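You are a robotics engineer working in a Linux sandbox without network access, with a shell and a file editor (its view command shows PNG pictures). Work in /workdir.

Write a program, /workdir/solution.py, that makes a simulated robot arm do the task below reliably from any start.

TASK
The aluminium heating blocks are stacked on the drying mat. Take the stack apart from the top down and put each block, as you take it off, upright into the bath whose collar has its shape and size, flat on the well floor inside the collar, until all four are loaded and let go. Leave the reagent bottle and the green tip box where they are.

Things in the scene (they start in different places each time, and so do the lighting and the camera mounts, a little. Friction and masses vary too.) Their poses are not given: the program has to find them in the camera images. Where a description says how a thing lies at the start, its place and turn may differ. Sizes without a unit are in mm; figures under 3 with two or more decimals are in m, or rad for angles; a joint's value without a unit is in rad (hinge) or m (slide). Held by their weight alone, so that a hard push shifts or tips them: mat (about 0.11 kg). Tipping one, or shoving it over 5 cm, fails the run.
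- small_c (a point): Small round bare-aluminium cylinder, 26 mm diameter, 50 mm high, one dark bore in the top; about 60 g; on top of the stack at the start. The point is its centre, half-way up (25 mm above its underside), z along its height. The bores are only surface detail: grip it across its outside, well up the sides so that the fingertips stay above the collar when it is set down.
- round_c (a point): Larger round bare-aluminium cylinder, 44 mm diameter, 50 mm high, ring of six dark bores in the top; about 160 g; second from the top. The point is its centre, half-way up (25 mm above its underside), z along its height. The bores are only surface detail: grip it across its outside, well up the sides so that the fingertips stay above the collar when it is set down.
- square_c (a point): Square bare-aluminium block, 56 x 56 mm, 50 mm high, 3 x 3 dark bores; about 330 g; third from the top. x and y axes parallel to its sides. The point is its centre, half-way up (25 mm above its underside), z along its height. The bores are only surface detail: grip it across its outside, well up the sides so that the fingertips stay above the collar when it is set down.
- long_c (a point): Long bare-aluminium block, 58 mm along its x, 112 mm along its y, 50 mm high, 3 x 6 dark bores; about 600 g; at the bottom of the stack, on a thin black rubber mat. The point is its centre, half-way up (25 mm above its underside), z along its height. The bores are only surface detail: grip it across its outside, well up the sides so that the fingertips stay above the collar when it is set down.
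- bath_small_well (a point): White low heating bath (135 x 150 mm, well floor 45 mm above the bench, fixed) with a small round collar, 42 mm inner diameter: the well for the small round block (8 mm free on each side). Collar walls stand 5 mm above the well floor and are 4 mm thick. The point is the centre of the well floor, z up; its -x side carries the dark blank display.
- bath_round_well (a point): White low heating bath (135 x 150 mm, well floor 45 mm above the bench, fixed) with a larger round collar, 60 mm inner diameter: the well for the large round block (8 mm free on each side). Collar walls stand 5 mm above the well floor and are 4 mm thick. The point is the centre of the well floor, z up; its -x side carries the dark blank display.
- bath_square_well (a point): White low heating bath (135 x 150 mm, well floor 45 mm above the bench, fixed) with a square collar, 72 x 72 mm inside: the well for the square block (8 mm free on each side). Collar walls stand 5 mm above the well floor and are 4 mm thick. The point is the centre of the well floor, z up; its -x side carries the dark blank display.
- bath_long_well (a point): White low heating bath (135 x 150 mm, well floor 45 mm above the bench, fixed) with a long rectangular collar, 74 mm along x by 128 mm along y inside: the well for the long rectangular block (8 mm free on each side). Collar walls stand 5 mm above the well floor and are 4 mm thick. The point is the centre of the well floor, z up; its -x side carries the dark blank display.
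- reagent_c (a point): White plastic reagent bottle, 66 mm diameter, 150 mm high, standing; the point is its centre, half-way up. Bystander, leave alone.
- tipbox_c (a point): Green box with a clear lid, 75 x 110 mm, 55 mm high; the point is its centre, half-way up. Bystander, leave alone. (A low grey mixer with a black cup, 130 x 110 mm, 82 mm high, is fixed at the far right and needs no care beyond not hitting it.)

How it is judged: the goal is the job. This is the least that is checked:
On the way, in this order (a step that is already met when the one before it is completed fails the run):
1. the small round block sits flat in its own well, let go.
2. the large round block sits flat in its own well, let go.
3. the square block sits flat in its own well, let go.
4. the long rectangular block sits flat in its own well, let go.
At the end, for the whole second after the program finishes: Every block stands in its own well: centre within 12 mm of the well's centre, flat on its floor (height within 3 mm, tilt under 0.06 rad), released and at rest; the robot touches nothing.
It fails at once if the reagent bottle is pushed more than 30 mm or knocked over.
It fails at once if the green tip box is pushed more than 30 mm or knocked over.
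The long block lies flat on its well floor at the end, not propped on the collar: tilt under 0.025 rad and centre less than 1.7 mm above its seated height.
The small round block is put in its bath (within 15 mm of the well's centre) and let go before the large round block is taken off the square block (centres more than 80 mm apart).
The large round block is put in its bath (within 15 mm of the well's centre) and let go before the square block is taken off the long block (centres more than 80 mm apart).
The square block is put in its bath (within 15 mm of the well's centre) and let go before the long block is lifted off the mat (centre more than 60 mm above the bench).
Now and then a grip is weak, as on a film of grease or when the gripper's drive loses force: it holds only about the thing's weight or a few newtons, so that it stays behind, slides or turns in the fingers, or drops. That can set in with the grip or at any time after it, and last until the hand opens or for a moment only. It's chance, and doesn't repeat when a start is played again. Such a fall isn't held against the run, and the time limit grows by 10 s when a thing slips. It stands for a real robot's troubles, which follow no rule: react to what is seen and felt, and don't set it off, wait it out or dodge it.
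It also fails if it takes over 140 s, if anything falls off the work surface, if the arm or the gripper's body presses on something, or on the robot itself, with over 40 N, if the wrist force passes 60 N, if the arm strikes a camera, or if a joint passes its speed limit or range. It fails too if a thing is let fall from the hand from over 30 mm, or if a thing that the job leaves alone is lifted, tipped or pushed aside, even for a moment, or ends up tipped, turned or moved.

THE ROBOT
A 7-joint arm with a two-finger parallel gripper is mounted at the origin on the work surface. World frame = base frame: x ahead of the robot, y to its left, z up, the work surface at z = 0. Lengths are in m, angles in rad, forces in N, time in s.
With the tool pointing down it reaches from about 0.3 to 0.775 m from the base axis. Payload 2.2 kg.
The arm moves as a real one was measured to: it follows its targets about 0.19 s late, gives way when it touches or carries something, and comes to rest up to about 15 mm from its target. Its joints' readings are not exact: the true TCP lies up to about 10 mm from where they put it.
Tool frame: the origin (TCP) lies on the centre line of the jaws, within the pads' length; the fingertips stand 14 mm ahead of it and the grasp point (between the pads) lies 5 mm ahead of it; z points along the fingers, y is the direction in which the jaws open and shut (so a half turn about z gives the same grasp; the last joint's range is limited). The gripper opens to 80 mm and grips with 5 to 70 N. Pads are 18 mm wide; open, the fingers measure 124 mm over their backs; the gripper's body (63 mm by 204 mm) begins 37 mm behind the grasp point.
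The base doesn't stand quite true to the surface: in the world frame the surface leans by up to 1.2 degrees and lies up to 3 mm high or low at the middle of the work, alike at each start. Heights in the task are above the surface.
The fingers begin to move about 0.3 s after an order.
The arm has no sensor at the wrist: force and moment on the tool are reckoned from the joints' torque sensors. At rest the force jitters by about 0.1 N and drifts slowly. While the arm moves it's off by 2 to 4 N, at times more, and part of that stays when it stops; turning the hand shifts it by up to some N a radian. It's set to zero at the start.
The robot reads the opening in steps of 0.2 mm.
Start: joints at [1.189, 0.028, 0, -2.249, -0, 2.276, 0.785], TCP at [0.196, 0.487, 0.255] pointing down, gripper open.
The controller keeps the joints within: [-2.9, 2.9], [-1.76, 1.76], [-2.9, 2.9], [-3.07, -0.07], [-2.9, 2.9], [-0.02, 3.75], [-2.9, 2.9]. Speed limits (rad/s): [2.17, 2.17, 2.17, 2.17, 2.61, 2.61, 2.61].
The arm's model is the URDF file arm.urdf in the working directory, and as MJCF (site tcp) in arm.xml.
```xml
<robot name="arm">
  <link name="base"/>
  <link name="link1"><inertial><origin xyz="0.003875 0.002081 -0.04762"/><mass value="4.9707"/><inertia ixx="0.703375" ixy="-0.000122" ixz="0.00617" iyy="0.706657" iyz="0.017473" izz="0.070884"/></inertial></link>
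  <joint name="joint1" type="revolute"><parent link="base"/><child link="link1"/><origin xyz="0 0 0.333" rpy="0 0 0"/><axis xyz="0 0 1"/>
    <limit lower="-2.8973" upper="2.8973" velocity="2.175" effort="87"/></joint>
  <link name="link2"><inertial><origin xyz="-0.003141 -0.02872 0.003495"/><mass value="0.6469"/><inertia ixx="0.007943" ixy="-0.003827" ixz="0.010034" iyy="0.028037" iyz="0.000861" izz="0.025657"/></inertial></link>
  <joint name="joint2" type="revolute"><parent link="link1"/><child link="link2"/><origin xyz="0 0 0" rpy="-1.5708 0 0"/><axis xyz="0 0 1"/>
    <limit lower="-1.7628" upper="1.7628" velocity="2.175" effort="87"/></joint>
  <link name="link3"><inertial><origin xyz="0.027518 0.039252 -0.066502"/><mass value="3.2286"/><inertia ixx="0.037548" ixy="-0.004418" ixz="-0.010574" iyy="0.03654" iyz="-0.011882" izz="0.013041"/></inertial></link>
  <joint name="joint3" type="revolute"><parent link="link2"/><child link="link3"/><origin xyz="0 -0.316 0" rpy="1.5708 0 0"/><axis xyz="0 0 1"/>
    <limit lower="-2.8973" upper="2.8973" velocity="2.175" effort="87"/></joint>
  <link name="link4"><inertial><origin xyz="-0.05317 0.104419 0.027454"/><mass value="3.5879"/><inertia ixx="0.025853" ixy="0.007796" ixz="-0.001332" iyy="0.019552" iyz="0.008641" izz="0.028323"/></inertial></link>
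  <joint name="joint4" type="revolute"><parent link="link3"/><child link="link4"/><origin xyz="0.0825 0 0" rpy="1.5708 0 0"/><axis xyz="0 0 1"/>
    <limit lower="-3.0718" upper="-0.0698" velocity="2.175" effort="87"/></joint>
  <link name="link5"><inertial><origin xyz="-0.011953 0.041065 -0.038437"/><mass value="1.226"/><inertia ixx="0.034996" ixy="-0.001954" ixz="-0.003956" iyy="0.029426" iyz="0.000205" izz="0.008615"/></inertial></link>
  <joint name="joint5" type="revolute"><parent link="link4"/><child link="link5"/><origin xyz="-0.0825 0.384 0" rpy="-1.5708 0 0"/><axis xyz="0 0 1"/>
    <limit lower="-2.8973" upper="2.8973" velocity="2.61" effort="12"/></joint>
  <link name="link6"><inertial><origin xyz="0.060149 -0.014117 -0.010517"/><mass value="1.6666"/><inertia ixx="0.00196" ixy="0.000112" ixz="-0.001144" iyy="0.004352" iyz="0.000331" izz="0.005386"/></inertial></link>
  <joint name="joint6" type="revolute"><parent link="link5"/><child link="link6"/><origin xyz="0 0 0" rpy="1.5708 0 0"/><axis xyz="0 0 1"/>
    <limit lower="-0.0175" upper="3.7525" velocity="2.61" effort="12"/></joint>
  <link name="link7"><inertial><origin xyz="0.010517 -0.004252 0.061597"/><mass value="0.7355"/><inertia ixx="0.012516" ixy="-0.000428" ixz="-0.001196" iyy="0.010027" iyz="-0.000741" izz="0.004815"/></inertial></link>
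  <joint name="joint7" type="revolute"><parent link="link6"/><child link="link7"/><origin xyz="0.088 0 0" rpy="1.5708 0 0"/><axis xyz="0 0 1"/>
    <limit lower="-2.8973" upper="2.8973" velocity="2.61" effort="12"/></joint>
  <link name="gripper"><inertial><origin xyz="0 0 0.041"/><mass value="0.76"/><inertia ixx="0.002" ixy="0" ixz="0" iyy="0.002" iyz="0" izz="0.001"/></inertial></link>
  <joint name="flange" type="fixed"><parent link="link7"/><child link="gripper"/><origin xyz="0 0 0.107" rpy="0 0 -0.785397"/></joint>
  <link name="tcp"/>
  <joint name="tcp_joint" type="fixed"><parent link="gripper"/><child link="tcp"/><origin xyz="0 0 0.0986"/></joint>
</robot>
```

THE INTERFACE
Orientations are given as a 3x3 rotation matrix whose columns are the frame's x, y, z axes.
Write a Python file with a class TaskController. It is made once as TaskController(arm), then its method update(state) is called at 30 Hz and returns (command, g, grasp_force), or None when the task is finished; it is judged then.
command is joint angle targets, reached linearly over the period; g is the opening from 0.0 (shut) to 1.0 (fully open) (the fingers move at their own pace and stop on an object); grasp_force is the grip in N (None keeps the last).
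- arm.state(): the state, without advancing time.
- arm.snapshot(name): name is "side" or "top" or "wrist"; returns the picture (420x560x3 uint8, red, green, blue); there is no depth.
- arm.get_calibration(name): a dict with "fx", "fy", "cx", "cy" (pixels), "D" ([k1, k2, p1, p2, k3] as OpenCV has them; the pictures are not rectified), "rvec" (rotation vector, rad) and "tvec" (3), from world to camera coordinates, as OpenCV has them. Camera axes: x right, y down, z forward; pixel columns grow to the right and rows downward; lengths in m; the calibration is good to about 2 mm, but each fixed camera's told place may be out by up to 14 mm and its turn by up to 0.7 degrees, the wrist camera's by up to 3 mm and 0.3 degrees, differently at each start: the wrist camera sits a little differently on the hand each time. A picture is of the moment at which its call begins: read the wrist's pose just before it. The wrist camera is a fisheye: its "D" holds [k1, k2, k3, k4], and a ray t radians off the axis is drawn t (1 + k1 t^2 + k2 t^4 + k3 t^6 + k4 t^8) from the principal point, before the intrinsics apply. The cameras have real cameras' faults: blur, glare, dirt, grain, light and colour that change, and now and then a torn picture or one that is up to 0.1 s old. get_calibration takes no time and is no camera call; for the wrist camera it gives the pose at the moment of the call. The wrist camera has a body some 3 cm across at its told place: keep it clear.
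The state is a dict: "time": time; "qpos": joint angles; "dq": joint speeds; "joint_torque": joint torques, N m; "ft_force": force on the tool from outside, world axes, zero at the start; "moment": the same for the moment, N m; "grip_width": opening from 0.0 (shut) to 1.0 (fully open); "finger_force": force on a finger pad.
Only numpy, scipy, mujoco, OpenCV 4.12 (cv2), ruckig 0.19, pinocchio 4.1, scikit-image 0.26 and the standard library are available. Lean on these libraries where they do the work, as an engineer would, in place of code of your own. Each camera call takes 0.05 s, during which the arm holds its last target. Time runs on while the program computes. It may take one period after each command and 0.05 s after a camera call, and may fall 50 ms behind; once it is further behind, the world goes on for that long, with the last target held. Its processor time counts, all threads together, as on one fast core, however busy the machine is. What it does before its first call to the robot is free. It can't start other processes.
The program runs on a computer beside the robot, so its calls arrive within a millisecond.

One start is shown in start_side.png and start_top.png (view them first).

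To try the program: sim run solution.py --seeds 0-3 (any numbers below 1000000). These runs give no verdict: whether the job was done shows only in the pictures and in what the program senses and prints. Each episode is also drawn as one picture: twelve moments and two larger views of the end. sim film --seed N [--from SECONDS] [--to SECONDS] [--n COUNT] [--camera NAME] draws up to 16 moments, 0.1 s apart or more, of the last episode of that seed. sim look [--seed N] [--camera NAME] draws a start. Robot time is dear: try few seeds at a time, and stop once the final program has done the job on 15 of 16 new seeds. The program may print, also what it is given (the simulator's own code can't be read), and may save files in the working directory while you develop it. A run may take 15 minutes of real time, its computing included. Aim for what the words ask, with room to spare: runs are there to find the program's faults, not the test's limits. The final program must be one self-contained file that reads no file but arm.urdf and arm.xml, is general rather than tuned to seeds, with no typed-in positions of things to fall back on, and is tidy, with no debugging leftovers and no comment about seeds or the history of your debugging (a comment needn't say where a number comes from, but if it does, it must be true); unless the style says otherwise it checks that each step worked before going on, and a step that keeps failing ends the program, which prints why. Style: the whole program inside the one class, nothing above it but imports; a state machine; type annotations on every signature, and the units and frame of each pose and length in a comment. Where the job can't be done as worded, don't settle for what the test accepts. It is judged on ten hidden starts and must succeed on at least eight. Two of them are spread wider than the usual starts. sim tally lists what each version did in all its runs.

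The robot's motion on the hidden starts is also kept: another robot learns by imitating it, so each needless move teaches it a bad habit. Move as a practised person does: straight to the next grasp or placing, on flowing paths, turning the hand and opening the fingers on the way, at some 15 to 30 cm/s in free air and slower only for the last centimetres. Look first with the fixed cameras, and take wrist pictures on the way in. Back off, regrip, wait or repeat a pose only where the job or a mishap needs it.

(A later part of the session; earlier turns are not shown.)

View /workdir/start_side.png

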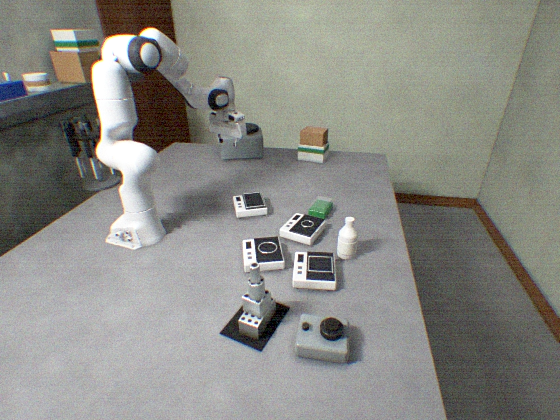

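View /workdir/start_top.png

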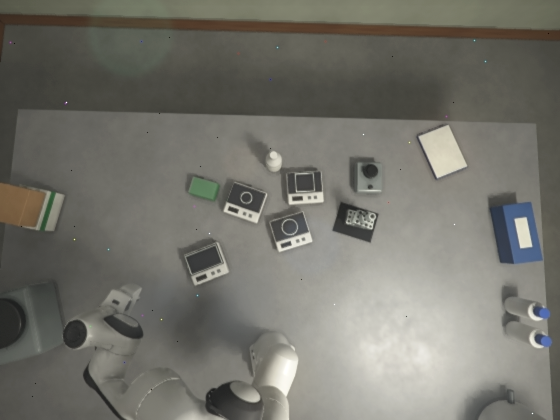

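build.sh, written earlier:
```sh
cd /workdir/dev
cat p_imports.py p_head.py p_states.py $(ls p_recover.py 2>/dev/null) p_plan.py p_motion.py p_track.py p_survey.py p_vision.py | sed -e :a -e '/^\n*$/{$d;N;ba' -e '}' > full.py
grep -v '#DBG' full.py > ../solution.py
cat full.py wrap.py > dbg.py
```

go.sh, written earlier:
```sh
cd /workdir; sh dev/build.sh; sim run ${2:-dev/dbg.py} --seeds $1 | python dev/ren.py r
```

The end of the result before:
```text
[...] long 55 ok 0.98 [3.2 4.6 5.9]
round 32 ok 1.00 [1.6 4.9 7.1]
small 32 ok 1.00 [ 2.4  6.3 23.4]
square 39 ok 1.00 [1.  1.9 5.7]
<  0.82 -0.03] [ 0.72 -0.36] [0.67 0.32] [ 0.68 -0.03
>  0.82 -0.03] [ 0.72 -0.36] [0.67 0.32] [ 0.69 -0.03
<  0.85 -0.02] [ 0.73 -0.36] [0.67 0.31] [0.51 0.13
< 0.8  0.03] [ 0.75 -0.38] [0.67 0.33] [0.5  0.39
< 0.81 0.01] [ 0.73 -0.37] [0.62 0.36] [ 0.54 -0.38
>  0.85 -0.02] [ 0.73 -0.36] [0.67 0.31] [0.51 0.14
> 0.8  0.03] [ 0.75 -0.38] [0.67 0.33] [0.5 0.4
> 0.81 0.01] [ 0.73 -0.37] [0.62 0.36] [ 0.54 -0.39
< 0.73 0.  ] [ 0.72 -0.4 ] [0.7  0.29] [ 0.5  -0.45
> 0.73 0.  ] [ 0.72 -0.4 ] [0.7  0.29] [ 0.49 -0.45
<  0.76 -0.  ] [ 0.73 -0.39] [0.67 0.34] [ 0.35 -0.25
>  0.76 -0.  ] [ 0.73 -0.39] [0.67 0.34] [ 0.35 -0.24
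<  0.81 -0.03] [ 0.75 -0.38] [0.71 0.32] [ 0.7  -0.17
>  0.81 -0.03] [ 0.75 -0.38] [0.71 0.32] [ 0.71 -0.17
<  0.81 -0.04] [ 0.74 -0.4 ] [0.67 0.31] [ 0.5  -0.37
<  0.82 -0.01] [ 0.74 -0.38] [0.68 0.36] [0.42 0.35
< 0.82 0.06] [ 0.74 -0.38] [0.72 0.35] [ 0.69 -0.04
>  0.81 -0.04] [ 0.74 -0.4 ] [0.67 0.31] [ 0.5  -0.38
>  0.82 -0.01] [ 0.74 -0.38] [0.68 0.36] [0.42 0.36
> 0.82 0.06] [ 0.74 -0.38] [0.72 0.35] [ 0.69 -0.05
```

```bash
cd /workdir && sh dev/build.sh; cat solution.py | sed -n 1,700p
```

```bash
cd /workdir && cat dev/ed.py; cat dev/build.sh; cat dev/go.sh; sim tally
```

```text
from collections import deque
from functools import reduce
from itertools import product
from operator import attrgetter, itemgetter
from types import SimpleNamespace
from typing import Any, Callable, Iterator

import cv2
import mujoco
import numpy as np
from numpy.typing import ArrayLike
from scipy.optimize import linear_sum_assignment
from scipy.spatial import ConvexHull, KDTree
from scipy.spatial.transform import Rotation


class TaskController:
    """Takes a stack of four heating blocks apart and seats each block in its own bath.

    Units: m, rad, s, N. A pose is a 4 x 4 matrix, in the world (= base) frame unless a comment says otherwise.
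    Frames:
      hand   the tool's axes, with the origin at the grasp point
      block  origin at the centre of the bored face, z out of that face
      bath   origin at the centre of the well floor, z up, display towards -x
      mat, mixer, tip box, bottle   origin at the centre of the top (of the mixer's cup), z up
    A station is a world pose of the hand as six numbers: x, y, z (m), the heading of the hand's x axis, and
    the tilts about its y and x axes (rad, both 0 when it points down).
    """

    # The things; lengths in m, each in the thing's own frame.
    BLOCKS = ("small", "round", "square", "long")  # from the top of the stack down
    CYLINDERS = ("small", "round")
    HALF = {"small": (0.013, 0.013), "round": (0.022, 0.022), "square": (0.028, 0.028), "long": (0.029, 0.056)}
    HEIGHT = 0.050
    WEIGHT = {"small": 0.6, "round": 1.6, "square": 3.2, "long": 5.9}  # N
    GRIP_FORCE = {"small": 40.0, "round": 50.0, "square": 65.0, "long": 70.0}  # N
    SYMMETRY = {"round": np.pi / 3, "square": np.pi / 2, "long": np.pi, "mat": np.pi}  # rad, turns that look alike
    WELL_PLAY = 0.008  # between a centred block and its collar
    WELL_FLOOR = 0.045  # above the bench
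    MAT_TOP = 0.003  # above the bench

    # Vision.
    BENCH_CENTRE = (0.55, 0.0)  # m, world x and y: the searched area takes in the arm's reach ahead
    BENCH_HALF = (0.42, 0.72)  # m, world x and y
    FISHEYE_RADIUS = 270  # pixels, usable part of the wrist picture
    LEVEL = (0.005, 0.005, 1e-4, 1e-3, 1e-3, 0.1)  # spread (see _fit) of a thing of known height

    # The arm.
    PERIOD = 1 / 30  # s
    GRASP_POINT = 0.005  # m along the tool's z from the TCP
    FULL_OPENING = 0.080  # m
    JOINT_SPEED = 1.5  # rad/s
    FRICTION = np.array([0.97, 0.8, 0.72, 0.47, 0.5, 0.6, 0.35])  # N m
    JOINT_STIFFNESS = np.array([40.0, 30, 50, 25, 35, 25, 10])  # N m/rad
    JOINT_DAMPING = np.array([4.0, 6, 5, 5, 3, 2, 1])  # N m s/rad
    HAND_DAMPING = np.array([37.0, 37, 37, 2, 2, 2])  # N s/m and N m s/rad, world axes
    HAND_STIFFNESS = np.array([400.0, 400, 400, 15, 15, 15])  # N/m and N m/rad, world axes

    # Paths.
    TRAVEL, RISE, SINK, TOUCH = 0.27, 0.15, 0.08, 0.03  # m/s
    TURN_SPEED = np.array([1.0, 0.6, 0.6])  # rad/s, heading and tilts
    SMOOTHING = 0.5  # s over which corners are rounded
    MARGIN = 0.025  # m kept from things that are passed
    INMOST = 0.32  # m from the base axis, inside which a path does not cut
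    UP = np.array([0.0, 0, 1, 0, 0, 0])  # a station's vertical
    ATTEMPTS = 7  # per block

    def __init__(self, arm: Any) -> None:
        cv2.setNumThreads(1)
        self.arm = arm
        self.model = mujoco.MjModel.from_xml_path("arm.xml")
        self.data = mujoco.MjData(self.model)
        self.models = self._edge_models()
        self.shapes = self._shapes()

        self.layout: dict[str, np.ndarray] = {}  # world poses according to the top camera
        self.poses: dict[str, np.ndarray] = {}  # best world poses, as the arm's own readings place them
        self.sightings: dict[str, list[SimpleNamespace]] = {}  # from the wrist camera
        self.doubt: dict[str, float] = {}  # m, level error to be expected in a sighted pose
        self.todo = list(self.BLOCKS)
        self.block = self.todo[0]
        self.unchecked: str | None = None  # a block that was let go and is yet to be seen seated
        self.failures = dict.fromkeys(self.BLOCKS, 0)
        self.held: np.ndarray | None = None  # pose of the gripped block in the hand frame
        self.grip = np.eye(4)  # the planned pose of the block in the hand frame
        self.planned_load = np.eye(4)  # the pose of the block in the hand frame that the route allows for
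        self.stopover: np.ndarray | None = None  # world pose where a toppled block is first to be laid down
        self.grasp = np.zeros(6)  # station at which the block was gripped
        self.first_view: SimpleNamespace | None = None  # the untouched bench from above
        self.outlined: np.ndarray | None = None  # world pose of a lying block whose bored end is yet unknown
        self.lost_at = np.zeros(3)  # m, world: where the block was last known to be
        self.lookouts: list[SimpleNamespace] = []  # places from which to look for it
        self.pictured_at = 0.0  # s

        self._sense(arm.state())
        self.goal = self._station(self.hand)  # station of the next grasp or placing
        self._halt(self.goal)
        self.moved_at = 0.0  # s
        self.wanted = deque([np.r_[self.now["time"], self.now["qpos"]]], maxlen=40)  # s, joint angles in rad
        self.speed = np.zeros(7)  # rad/s, wanted
        self.trim = np.zeros(7)  # rad
        self.drive = np.zeros(7)  # share of each joint's friction that is made up for
        self.load = self.lift = 0.0  # N: weight in the hand, and how much of it is made up for so far
        self.yielding = False  # whether the hand gives way upwards to a contact
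        self.forces: deque = deque(maxlen=14)  # N, world z, the latest readings
        self.free_force = 0.0  # N, world z, the reading just before a contact
        self.jaws = self.FULL_OPENING  # m, ordered opening
        self._enter(self._survey)

    def update(self, state: dict) -> tuple[np.ndarray, float, float] | None:
        """Run the current state once; return joint targets (rad), opening (0 to 1) and grip (N)."""
        self._sense(state)
        self.forces.append(state["ft_force"][2])
        self.state()
        if self.state is None:
            return None
        self._sense(self.arm.state())
        return self._servo(), self.jaws / self.FULL_OPENING, self.GRIP_FORCE[self.block]

    def _sense(self, state: dict) -> None:
        self.now = state
        self.hand, self.jacobian = self._kinematics(state["qpos"])  # world pose
        self.opening = state["grip_width"] * self.FULL_OPENING  # m

    # ------------------------------------------------------------------ states

    def _enter(self, state: Callable[[], None] | None) -> None:
        self.state = state
        self.entered_at = self.now["time"]

    def _stop(self, reason: str) -> None:
        print(f"Stopped: {reason}.")
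        self._enter(None)

    def _waited(self) -> float:
        """Time (s) spent in this state since the route ran out."""
        return 0.0 if self.route else self.now["time"] - max(self.moved_at, self.entered_at)

    def _survey(self) -> None:
        """Find everything with the top camera."""
        view = self.first_view = self._top_view()
        self.layout = {}
        self._find_baths(view)
        self._find_mat(view)
        self._find_bystanders(view)
        missing = {"mat", "bottle", *("bath_" + block for block in self.BLOCKS)} - set(self.layout)
        self._sense(self.arm.state())
        if not missing:
            self._update_poses()
            self._start_approach()
        elif self._waited() > 8:
            self._stop(f"the top camera does not show {', '.join(sorted(missing))}")

    def _start_next(self) -> None:
        """Set off for the next block, or away from the last."""
        if self.todo:
            self.block = self.todo[0]
            self._start_approach()
        else:
            self.route = [(self._clear_of(self._obstacles(True), self.lead) + 0.02 * self.UP, self.RISE)]
            self._enter(self._withdraw)

    def _start_approach(self) -> None:
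        in_the_open, self.stopover = self.stopover is not None, None
        cost = self._choose_grip()
        cramped = cost > 0.055 and self.poses[self.block][2, 2] < 0.8  # toppled, with no room to stand it up
        if (cramped or self.outlined is not None) and not in_the_open:
            self.stopover = self._open_place()
            cost = self._choose_grip()
        if np.isinf(cost):
            self._stop(f"no grip takes the {self.block} block from where it lies to its well")
            return
        back = np.r_[-self._hand_pose(self.goal)[:3, 2], 0, 0, 0]
        self._plan_route(self.goal + 0.088 * back)
        self.route.append((self.goal + 0.044 * back, self.SINK))
        self._enter(self._approach)

    def _approach(self) -> None:
        """Travel until the fingertips are just short of the block, sighting it on the way."""
        if self.now["time"] - self.entered_at > 0.6:
            self.jaws = self._wide()
        curious = self.unchecked or self._off_goal() < 0.2 or any("bath_" + b not in self.doubt for b in self.todo)
        view = self._glance() if curious or self.block == self.BLOCKS[0] else None
        if view:
            if not self._check_seated(view):
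                return
            if self.block == self.BLOCKS[0] and not self.failures[self.block]:
                self._sight(view, "mat")
            unseen = not self.sightings.get(self.block)
            self._sight(view, self.block)
            self._sight_baths(view)
            self._retarget(next(self._stations(self.poses[self.block], self.grip, self.goal)))
            first_sight = unseen and self.sightings.get(self.block) and self.stopover is None
            if first_sight and self._room(self.goal, self._obstacles(False)) < 0.006:  # it lies other than expected
                self._start_approach()
                return
        # The bores of a toppled block may be out of sight from here; it is then gripped where it was discovered.
        hidden = self.poses[self.block][2, 2] < 0.9 and (self.outlined is None or self.stopover is not None)
        doubt = self.doubt.get(self.block, 1)
        located = doubt < 0.0035 or (self._waited() > 0.6 and (doubt < 0.006 or hidden))
        if not self.route and not self.unchecked and located and self._lined_up():
            self.route = [(self.goal, self.SINK)]
            self.free_force = float(np.median(self.forces))
            self._enter(self._descend)
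        elif self._waited() > 2.5:
            self._retry("it is not to be seen where it was expected")

    def _descend(self) -> None:
        """Bring the open fingers down round the block."""
        height = self.hand[2, 3] - self.goal[2]
        view = self._glance() if height > 0.02 else None
        if view:
            self._sight(view, self.block)
            self._retarget(next(self._stations(self.poses[self.block], self.grip, self.goal)))
        if self._push() > 9 and height > 0.006:
            self._halt(np.r_[self.hand[:3, 3], self.aim[3:]])
            self._retry("the fingers met something on the way down")
        elif (height < 0.012 and self._off_goal() < 0.0035) or self._waited() > 1.2:
            self.jaws = 0.0
            self._enter(self._close)

    def _close(self) -> None:
        """Wait until the fingers press on something as wide as the block, then set off with it."""
        if abs(self.opening - self._width()) < 0.003 and self._firm():
            self.grasp = self.goal
            self.held = np.linalg.inv(self.hand) @ self.poses[self.block]
            self.load = self.WEIGHT[self.block]
            self._start_carry(0.04)
        elif self.opening < self._width() - 0.005 or self._waited() > 1.5:
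            self._retry("the fingers did not get a firm hold")

    def _start_carry(self, rise: float) -> None:
        """Plan the way to the well for the block as it now sits in the hand, rising (m) first."""
        cost, station = self._choose_station(self._destination(), self.held, self.goal)
        self.goal = station if np.isfinite(cost) else next(self._stations(self._destination(), self.held, self.goal))
        self.planned_load = self.held
        self._plan_route(self.goal + 0.05 * self.UP, rise)
        self.route.append((self.goal + 0.018 * self.UP, self.SINK))
        self._enter(self._carry)

    def _carry(self) -> None:
        """Take the block to just above its collar, watching both."""
        if not self._watch_load(self._glance()):
            return
        if not self._firm() and np.linalg.norm(self.aim[:3] - self.grasp[:3]) < 0.025:
            self._halt(self.aim)
            self.goal, self.load = self.grasp, 0.0
            self.route = [(self.goal, self.RISE)]
            self._enter(self._set_back)
        elif np.abs(self._apply(self.held - self.planned_load, self.shapes[self.block])).max() > 0.009:
            self._start_carry(max(0.0, self.grasp[2] + 0.04 - self.lead[2]) if self._at_grasp() else 0.0)
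        elif not self.route and (self._aimed() or self._waited() > 2):
            self.route = [(self.goal + 0.012 * self.UP, self.SINK), (self.goal - 0.02 * self.UP, self.TOUCH)]
            self.free_force = float(np.median(self.forces))
            self._enter(self._lower)

    def _lower(self) -> None:
        """Let the block down until the well floor is felt to carry it."""
        height = self.hand[2, 3] - self.goal[2]
        if not self._watch_load(self._glance() if height > 0.012 else None):
            return
        self.yielding = height < 0.007
        if height > 0.012:
            self.free_force = float(np.median(self.forces))
        if self._push() > (2.5 if self.yielding else 9) or height < -0.012 or self._waited() > 0.6:
            self._halt(np.r_[self.aim[:2], self.hand[2, 3] - 0.001, self.aim[3:]])
            self.load = 0.0
            self.jaws = self._wide()
            self._enter(self._release)

    def _release(self) -> None:
        """Open the fingers and go on."""
        if self.opening > self._width() + 0.008:
            self.poses[self.block] = self.hand @ self.held
            self.held, self.yielding = None, False
            self._forget(self.block)
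            if self.stopover is None:
                self.unchecked, self.outlined = self.todo.pop(0), None
            self.pictured_at = self.now["time"]  # the block gets a moment to settle before it is looked at
            self._start_next()
        elif self._waited() > 3:
            self._stop("the fingers do not open")

    def _withdraw(self) -> None:
        """Rise clear of the last block."""
        view = self._glance() if self.unchecked else None
        if view:
            self._check_seated(view)
        elif not self.unchecked and self._waited() > self.SMOOTHING:
            print("All four blocks are in their baths.")
            self._enter(None)

    # ------------------------------------------------------------------ states after a mishap
< truncated lines 294-453 >
...enough, and a steeply tilted hand has settled, to let the block down."""
        known = self.stopover is not None or self.doubt.get("bath_" + self.block, 1) < 0.0035
        return known and (abs(self.goal[4]) < 0.3 or (self._waited() > 0.5 and self._off_goal() < 0.002))

    def _firm(self) -> bool:
        """Whether the fingers press as hard as ordered."""
        return self.now["finger_force"] > 0.9 * self.GRIP_FORCE[self.block]

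    def _at_grasp(self) -> bool:
        """Whether the route has yet to leave the place of the grasp."""
        return bool(np.linalg.norm(self.lead[:2] - self.grasp[:2]) < 0.01)

    def _push(self) -> float:
        """Upward force (N) on the hand beyond what it felt in free air."""
        return min(self.forces[-1], self.forces[-2]) - self.free_force

    def _off_goal(self) -> float:
        """Level distance (m) of the hand from the goal."""
        return float(np.linalg.norm(self.hand[:2, 3] - self.goal[:2]))

    def _width(self) -> float:
        """Width (m) of the block between the jaws."""
        return self.HEIGHT if abs(self.grip[1, 2]) > 0.5 else 2 * self.HALF[self.block][0]

    def _wide(self) -> float:
        """Opening (m) with which the fingers go round the block."""
        return min(self.FULL_OPENING, self._width() + 0.03)

    def _destination(self) -> np.ndarray:
        """World pose to which the block in work is to be taken."""
        return self._seat(self.block) if self.stopover is None else self.stopover

    def _seat(self, block: str) -> np.ndarray:
        """World pose of the block when it sits in the middle of its well."""
        return self.poses["bath_" + block] @ self._pose((0, 0, self.HEIGHT))

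    # ------------------------------------------------------------------ planning

    def _shapes(self) -> dict[str, np.ndarray]:
        """Points (m, the thing's frame) on the tops and rims of everything that the hand must keep clear of."""
        def ring(z: float, radius: float, x: float = 0.0) -> np.ndarray:
            return self._circle((x, 0, z), radius, 0, 16)

        def frames(centre: ArrayLike, half: ArrayLike) -> list[np.ndarray]:
            return [self._rectangle(centre, np.multiply(half, scale), 0, 0.018) for scale in (1, 0.5)]

        shapes = {
            "bottle": [ring(0, 0.017), ring(-0.02, 0.017), ring(-0.032, 0.022), ring(-0.043, 0.029),
                       ring(-0.053, 0.033), ring(-0.08, 0.033), ring(-0.11, 0.033)],
            "mixer": [ring(0, 0.031), ring(-0.012, 0.011, -0.06), *frames((-0.02, 0, -0.024), (0.065, 0.055))],
            "tipbox": frames((0, 0, 0), (0.0375, 0.055)),
            "mat": frames((0, 0, 0), (0.065, 0.085))}
        for block in self.BLOCKS:
            shapes[block] = [self._outline(block, 0, z, 0) for z in (0, -self.HEIGHT)]
            shapes["bath_" + block] = [*frames((-0.0175, 0, 0), (0.0675, 0.075)), self._outline(block, 0.01, 0.005, 0)]
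        return {name: np.vstack(parts)[:, :3] for name, parts in shapes.items()}

    def _obstacles(self, with_block: bool) -> np.ndarray:
        """World points (m) of all things, with or without the block in work."""
        return np.vstack([self._apply(pose, self.shapes[name]) for name, pose in self.poses.items()
                          if with_block or name != self.block])

    def _hand_boxes(self) -> np.ndarray:
        """Centre and half sizes (m, hand frame) of the open fingers, gripper body, camera and wrist."""
        return np.array([[(0, 0, -0.014), (0.010, self._wide() / 2 + 0.022, 0.023)],
                         [(0, 0, -0.080), (0.0315, 0.102, 0.043)],
                         [(0.076, -0.010, -0.090), (0.017, 0.017, 0.023)],
                         [(0, 0, -0.190), (0.055, 0.055, 0.070)]])

    def _hand_corners(self) -> np.ndarray:
        """The eight corners (m, hand frame) of each of those boxes."""
        boxes = self._hand_boxes()
        return boxes[:, :1] + np.array(list(product((-1, 1), repeat=3))) * boxes[:, 1:]

    @staticmethod
    def _clearance(boxes: np.ndarray, points: np.ndarray) -> float:
        """Least distance (m) between boxes and points of the same frame; negative if a point is inside."""
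        beyond = np.abs(points - boxes[:, :1]) - boxes[:, 1:]
        return float(np.min(np.linalg.norm(beyond.clip(0), axis=-1) + beyond.max(-1).clip(max=0), initial=1))

    def _room(self, station: np.ndarray, obstacles: np.ndarray) -> float:
        """Clearance (m) between the hand at a station and world points (m)."""
        return self._clearance(self._hand_boxes(), self._apply(np.linalg.inv(self._hand_pose(station)), obstacles))

    def _reachable(self, station: np.ndarray, obstacles: np.ndarray) -> bool:
        """Whether the arm gets to the station within its joints' ranges, the forearm clear of world points (m)."""
        if np.abs(station[4:]).max() < 0.3 and self.INMOST < np.linalg.norm(station[:2]) < 0.75:
            return True
        joints = self.wanted[-1][1:]
        for step in np.linspace(self.aim, station, 12):
            joints = self._solve(self._hand_pose(step), joints)
        miss = self._kinematics(joints)[0] - self._hand_pose(station)
        forearm = self.data.body("link5").xpos
        return bool(np.abs(miss).max() < 0.004 and forearm[2] > 0.09
                    and np.linalg.norm(obstacles - forearm, axis=1).min(initial=1) > 0.085)

    def _stations(self, block: np.ndarray, grip: np.ndarray, near: np.ndarray) -> Iterator[np.ndarray]:
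        """Stations that, with a grip, have the block at its world pose; the one most like a given station first."""
        axis = 1 if abs(grip[1, 2]) < 0.5 else 2  # of the hand, square to the block's z
        wanted = block[:3, :3].T @ self._hand_pose(near)[:3, axis]
        nearest = np.arctan2(wanted[1], wanted[0]) - np.arctan2(grip[axis, 1], grip[axis, 0])
        if self.block in self.CYLINDERS:
            turns = nearest + np.arange(24) * np.pi / 12
        else:
            turns = np.arange(0, 2 * np.pi, self.SYMMETRY[self.block])
        centre = np.array([0, 0, -self.HEIGHT / 2])
        for turn in turns[np.argsort(np.abs(self._wrap(turns - nearest, 2 * np.pi)))]:
            station = self._station(block @ self._pose((0, 0, 0), turn) @ np.linalg.inv(grip))
            station[4:] *= np.abs(station[4:]) > 0.05
            station[:3] += self._apply(block, centre) - self._apply(self._hand_pose(station) @ grip, centre)
            station[3] += self._last_joint(station) - self._wrap(self._last_joint(station), 2 * np.pi)
            yield station

    @staticmethod
    def _last_joint(station: np.ndarray) -> float:
        """Roughly the last joint's angle (rad) at a station."""
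        return float(np.arctan2(station[1], station[0]) + np.pi / 4 - station[3])

    def _choose_station(self, block: np.ndarray, grip: np.ndarray, near: np.ndarray,
                        budget: float = np.inf) -> tuple[float, np.ndarray]:
        """The cheapest of those stations as (cost, station), the cost being lack of room (m) plus a toll on turning.

        The cost is infinite if none will do within the budget.
        """
        obstacles = self._obstacles(False)
        nearby = obstacles[np.linalg.norm(obstacles[:, :2] - block[:2, 3], axis=1) < 0.3]
        bench = self._bench_height(block[:2, 3], self.poses)
        last_heading = self._yaw(self.layout["mat"]) + np.pi / 2  # rad, which the long block will need
        least_room = -0.008 if block[2, 2] > 0.9 else 0.001  # m; the boxes overstate the hand's rounded corners
        best = (np.inf, near)
        for station in self._stations(block, grip, near):
            hand = self._hand_pose(station)
            lean = np.arccos(np.clip(-hand[2, 2], -1, 1))
            cost = 0.004 * abs(station[3] - near[3]) + 0.003 * abs(station[3] - last_heading) + 0.01 * lean ** 3
            if cost >= budget or lean > 1.05 or abs(self._last_joint(station)) > 2.7:
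                continue
            room = self._room(station, nearby)
            above_bench = self._apply(hand, self._hand_corners())[..., 2].min() - bench
            cost += max(0.0, 0.014 - room) + 3 * max(0.0, 0.005 - room) + 5 * max(0.0, 0.004 - above_bench)
            if cost < budget and room > least_room and above_bench > -0.005 and self._reachable(station, nearby):
                budget, best = cost, (cost, station)
        return best

    def _open_place(self) -> np.ndarray:
        """World pose for the block lying on free bench, its bores facing across the arm's reach."""
        radii, bearings = (grid.ravel() for grid in np.meshgrid(np.linspace(0.38, 0.64, 8), np.linspace(-1.1, 1.1, 37)))
        places = np.c_[radii * np.cos(bearings), radii * np.sin(bearings)]  # m, world
        room = KDTree(self._obstacles(False)[:, :2]).query(places)[0].clip(max=0.15)
        best = np.argmax(room - 0.04 * np.linalg.norm(places - self.poses[self.block][:2, 3], axis=1))
        centre = (*places[best], self._bench_height(places[best], self.poses) + self.HALF[self.block][1])
        return self._on_its_side(centre, bearings[best] + np.pi / 2)

    def _grips(self) -> list[tuple[float, np.ndarray]]:
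        """Ways to hold the block, as (awkwardness, its pose in the hand frame), the plainest first."""
        depths = (0.016 if self.block == "small" else 0.019, 0.013)  # m below the bored face
        shifts = [0.0, 0.011, -0.011, 0.022, -0.022] if self.block == "long" else [0.0]  # m along the block's y
        tilts = [0.0, 0.25, -0.25, 0.45, -0.45] if self.block == "long" else [0.0]  # rad about the jaws' axis
        if self.poses[self.block][2, 2] < np.cos(0.3):  # toppled: stood up with the camera facing the bores
            tilts += [-0.4, -0.62, -0.78, -0.95] + ([] if self.stopover is None else [np.pi / 2, -np.pi / 2])
            shifts += [0.034, -0.034] if self.block == "long" else [0.004, -0.004]
        hands = [(0.3 * (depths[0] - depth) + 0.15 * abs(shift) + 0.005 * abs(tilt),
                  (0, shift, -depth, np.pi / 2, tilt, 0))  # a station in the block frame
                 for depth, shift, tilt in product(depths, shifts, tilts)]
        if self.stopover is not None:  # end to end, which will do for moving it
            hands += [(0.002, (0, 0.004, -self.HEIGHT / 2, 0, 0, -np.pi / 2)),
                      (0.002, (0, -0.004, -self.HEIGHT / 2, 0, 0, np.pi / 2))]
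        return [(cost, np.linalg.inv(self._hand_pose(np.array(hand)))) for cost, hand in sorted(hands)]

    def _choose_grip(self) -> float:
        """Set the plainest grip with room at both ends of the trip, and its grasp station; return the cost."""
        best = (np.inf, self.grip, self.goal)
        for cost, grip in self._grips():
            self.grip = grip
            if self._clearance(self._hand_boxes()[1:], self._apply(grip, self.shapes[self.block])) < 0.005:
                continue
            at_grasp, station = self._choose_station(self.poses[self.block], grip, self.lead, best[0] - cost)
            cost += at_grasp
            if cost < best[0]:
                cost += self._choose_station(self._destination(), grip, station, best[0] - cost)[0]
                best = min(best, (cost, grip, station), key=itemgetter(0))
        cost, self.grip, self.goal = best
        return cost

    def _clear_of(self, obstacles: np.ndarray, station: np.ndarray) -> np.ndarray:
        """The station, raised until the hand and its load pass over world points (m) by the margin."""
        parts = list(self._hand_corners())
        if self.held is not None:
            parts.append(self._apply(self.held, self.shapes[self.block]))
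        x, y, z = self._apply(np.linalg.inv(self._pose((*station[:2], 0), station[3])), obstacles).T
        tilted = self._hand_pose(np.r_[0, 0, 0, 0, station[4:]])
        raised = station.copy()
        for part in parts:
            corners = self._apply(tilted, part)
            low, high = corners.min(0) - self.MARGIN, corners.max(0) + self.MARGIN
            under = (x > low[0]) & (x < high[0]) & (y > low[1]) & (y < high[1])
            raised[2] = max(raised[2], z[under].max(initial=0) - low[2])
        return raised

    def _plan_route(self, end: np.ndarray, rise: float = 0.0) -> None:
        """Route that rises at least so far (m), then takes the lowest clear arch to a station."""
        obstacles = self._obstacles(self.held is None)
        stations = np.linspace(self.lead + rise * self.UP, end, 25)
        radii = np.linalg.norm(stations[:, :2], axis=1)
        inmost = min(self.INMOST, radii[0], radii[-1])
        stations[:, :2] *= np.maximum(1, inmost / radii)[:, None]
        stations = np.array([self._clear_of(obstacles, station) for station in stations])
        steps = np.arange(len(stations))
        hull = ConvexHull(np.vstack([np.c_[steps, stations[:, 2]], (0, -1), (steps[-1], -1)])).vertices
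        corners = np.intersect1d(hull, steps)
        stations[:, 2] = np.interp(steps, corners, stations[corners, 2])
        arch = stations[np.union1d(corners, steps[radii < inmost])]
        braking = arch[-1] + (arch[-2] - arch[-1]) * 0.03 / max(0.03, np.linalg.norm((arch[-2] - arch[-1])[:3]))
        self.route = [(arch[0], self.RISE), *((station, self.TRAVEL) for station in (*arch[1:-1], braking)),
                      (arch[-1], self.RISE), (end, self.RISE)]

    def _retarget(self, goal: np.ndarray) -> None:
        """Move the goal station, and with it the stretch of route that leads there."""
        change = goal - self.goal
        far = np.linalg.norm(self.lead[:2] - self.goal[:2])
        shares = [1 - np.linalg.norm(station[:2] - self.goal[:2]) / max(far, 0.05) for station, _ in self.route]
        self.route = [(station + max(0.0, share) * change, speed)
                      for (station, speed), share in zip(self.route, shares)]
        if far < 0.005:
            self.lead = self.lead + (change * (1 - self.UP) if self.route else change)
        self.goal = goal

    # ------------------------------------------------------------------ motion

    @staticmethod
    def _hand_pose(station: np.ndarray) -> np.ndarray:
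        """The hand's pose for a station."""
        pose = np.eye(4)
        pose[:3, :3] = Rotation.from_euler("xyz", (np.pi + station[5], station[4], station[3])).as_matrix()
        pose[:3, 3] = station[:3]
        return pose

    @staticmethod
    def _station(hand: np.ndarray) -> np.ndarray:
        """The station for a pose of the hand."""
        return np.r_[hand[:3, 3], np.arctan2(hand[1, 0], hand[0, 0]),
                     np.arctan2(-hand[2, 0], np.hypot(*hand[:2, 0])), np.arctan2(-hand[2, 1], -hand[2, 2])]

    def _kinematics(self, joints: np.ndarray) -> tuple[np.ndarray, np.ndarray]:
        """World pose of the hand at joint angles (rad), and its 6 x 7 Jacobian in world axes."""
        self.data.qpos[:] = joints
        mujoco.mj_kinematics(self.model, self.data)
        mujoco.mj_comPos(self.model, self.data)
        site = self.data.site("tcp")
```

```text
def sub(f,*pairs):
    f='/workdir/dev/'+f+'.py';s=open(f).read()
    for a,b in zip(pairs[::2],pairs[1::2]):
        assert s.count(a)==1,(f,a,s.count(a));s=s.replace(a,b)
    open(f,'w').write(s)
def meth(f,name,new):
    import re
    f='/workdir/dev/'+f+'.py';s=open(f).read();a=s.index('    def '+name+'(');m=re.search(r'\n    (def |@|# ---)',s[a:]);b=a+m.start()+1 if m else len(s)
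    open(f,'w').write(s[:a]+(new.strip('\n')+'\n\n' if new else '')+s[b:])
cd /workdir/dev
cat p_imports.py p_head.py p_states.py $(ls p_recover.py 2>/dev/null) p_plan.py p_motion.py p_track.py p_survey.py p_vision.py | sed -e :a -e '/^\n*$/{$d;N;ba' -e '}' > full.py
grep -v '#DBG' full.py > ../solution.py
cat full.py wrap.py > dbg.py
cd /workdir; sh dev/build.sh; sim run ${2:-dev/dbg.py} --seeds $1 | python dev/ren.py r
versions 1-1: 64 runs
version 2, dev/explore.py: 1 runs, on seeds 3; peak wrist force 1 N, highest fall 0 mm, largest shift of a thing to be left alone 0 mm
version 3, dev/dbg.py: 1 runs, on seeds 0; peak wrist force 12 N, highest fall 0 mm, largest shift of a thing to be left alone 0 mm
version 4, dev/dbg.py: 2 runs, on seeds 3-4; peak wrist force 18 N, highest fall 0 mm, largest shift of a thing to be left alone 0 mm
version 5, dev/dbg.py: 6 runs, on seeds 5-10; peak wrist force 10 N, highest fall 0 mm, largest shift of a thing to be left alone 0 mm
version 6, dev/dbg.py: 2 runs, on seeds 5-6; peak wrist force 8 N, highest fall 0 mm, largest shift of a thing to be left alone 0 mm
version 7, dev/inj.py: 3 runs, on seeds 11-13; peak wrist force 4 N, highest fall 105 mm, largest shift of a thing to be left alone 2 mm
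version 8, dev/inj.py: 3 runs, on seeds 11-13; peak wrist force 10 N, highest fall 129 mm, largest shift of a thing to be left alone 3 mm
version 9, dev/inj.py: 4 runs, on seeds 12-15; peak wrist force 5 N, highest fall 127 mm, largest shift of a thing to be left alone 0 mm
version 10, dev/inj.py: 4 runs, on seeds 12-15; peak wrist force 31 N, highest fall 127 mm, largest shift of a thing to be left alone 0 mm
version 11, dev/inj.py: 4 runs, on seeds 12-15; peak wrist force 10 N, highest fall 124 mm, largest shift of a thing to be left alone 2 mm
version 12, dev/inj.py: 2 runs, on seeds 1-2; peak wrist force 12 N, highest fall 96 mm, largest shift of a thing to be left alone 98 mm
version 13, dev/dbg.py: 8 runs, on seeds 24-31; peak wrist force 8 N, highest fall 0 mm, largest shift of a thing to be left alone 0 mm
The program as it stands hasn't run.
```

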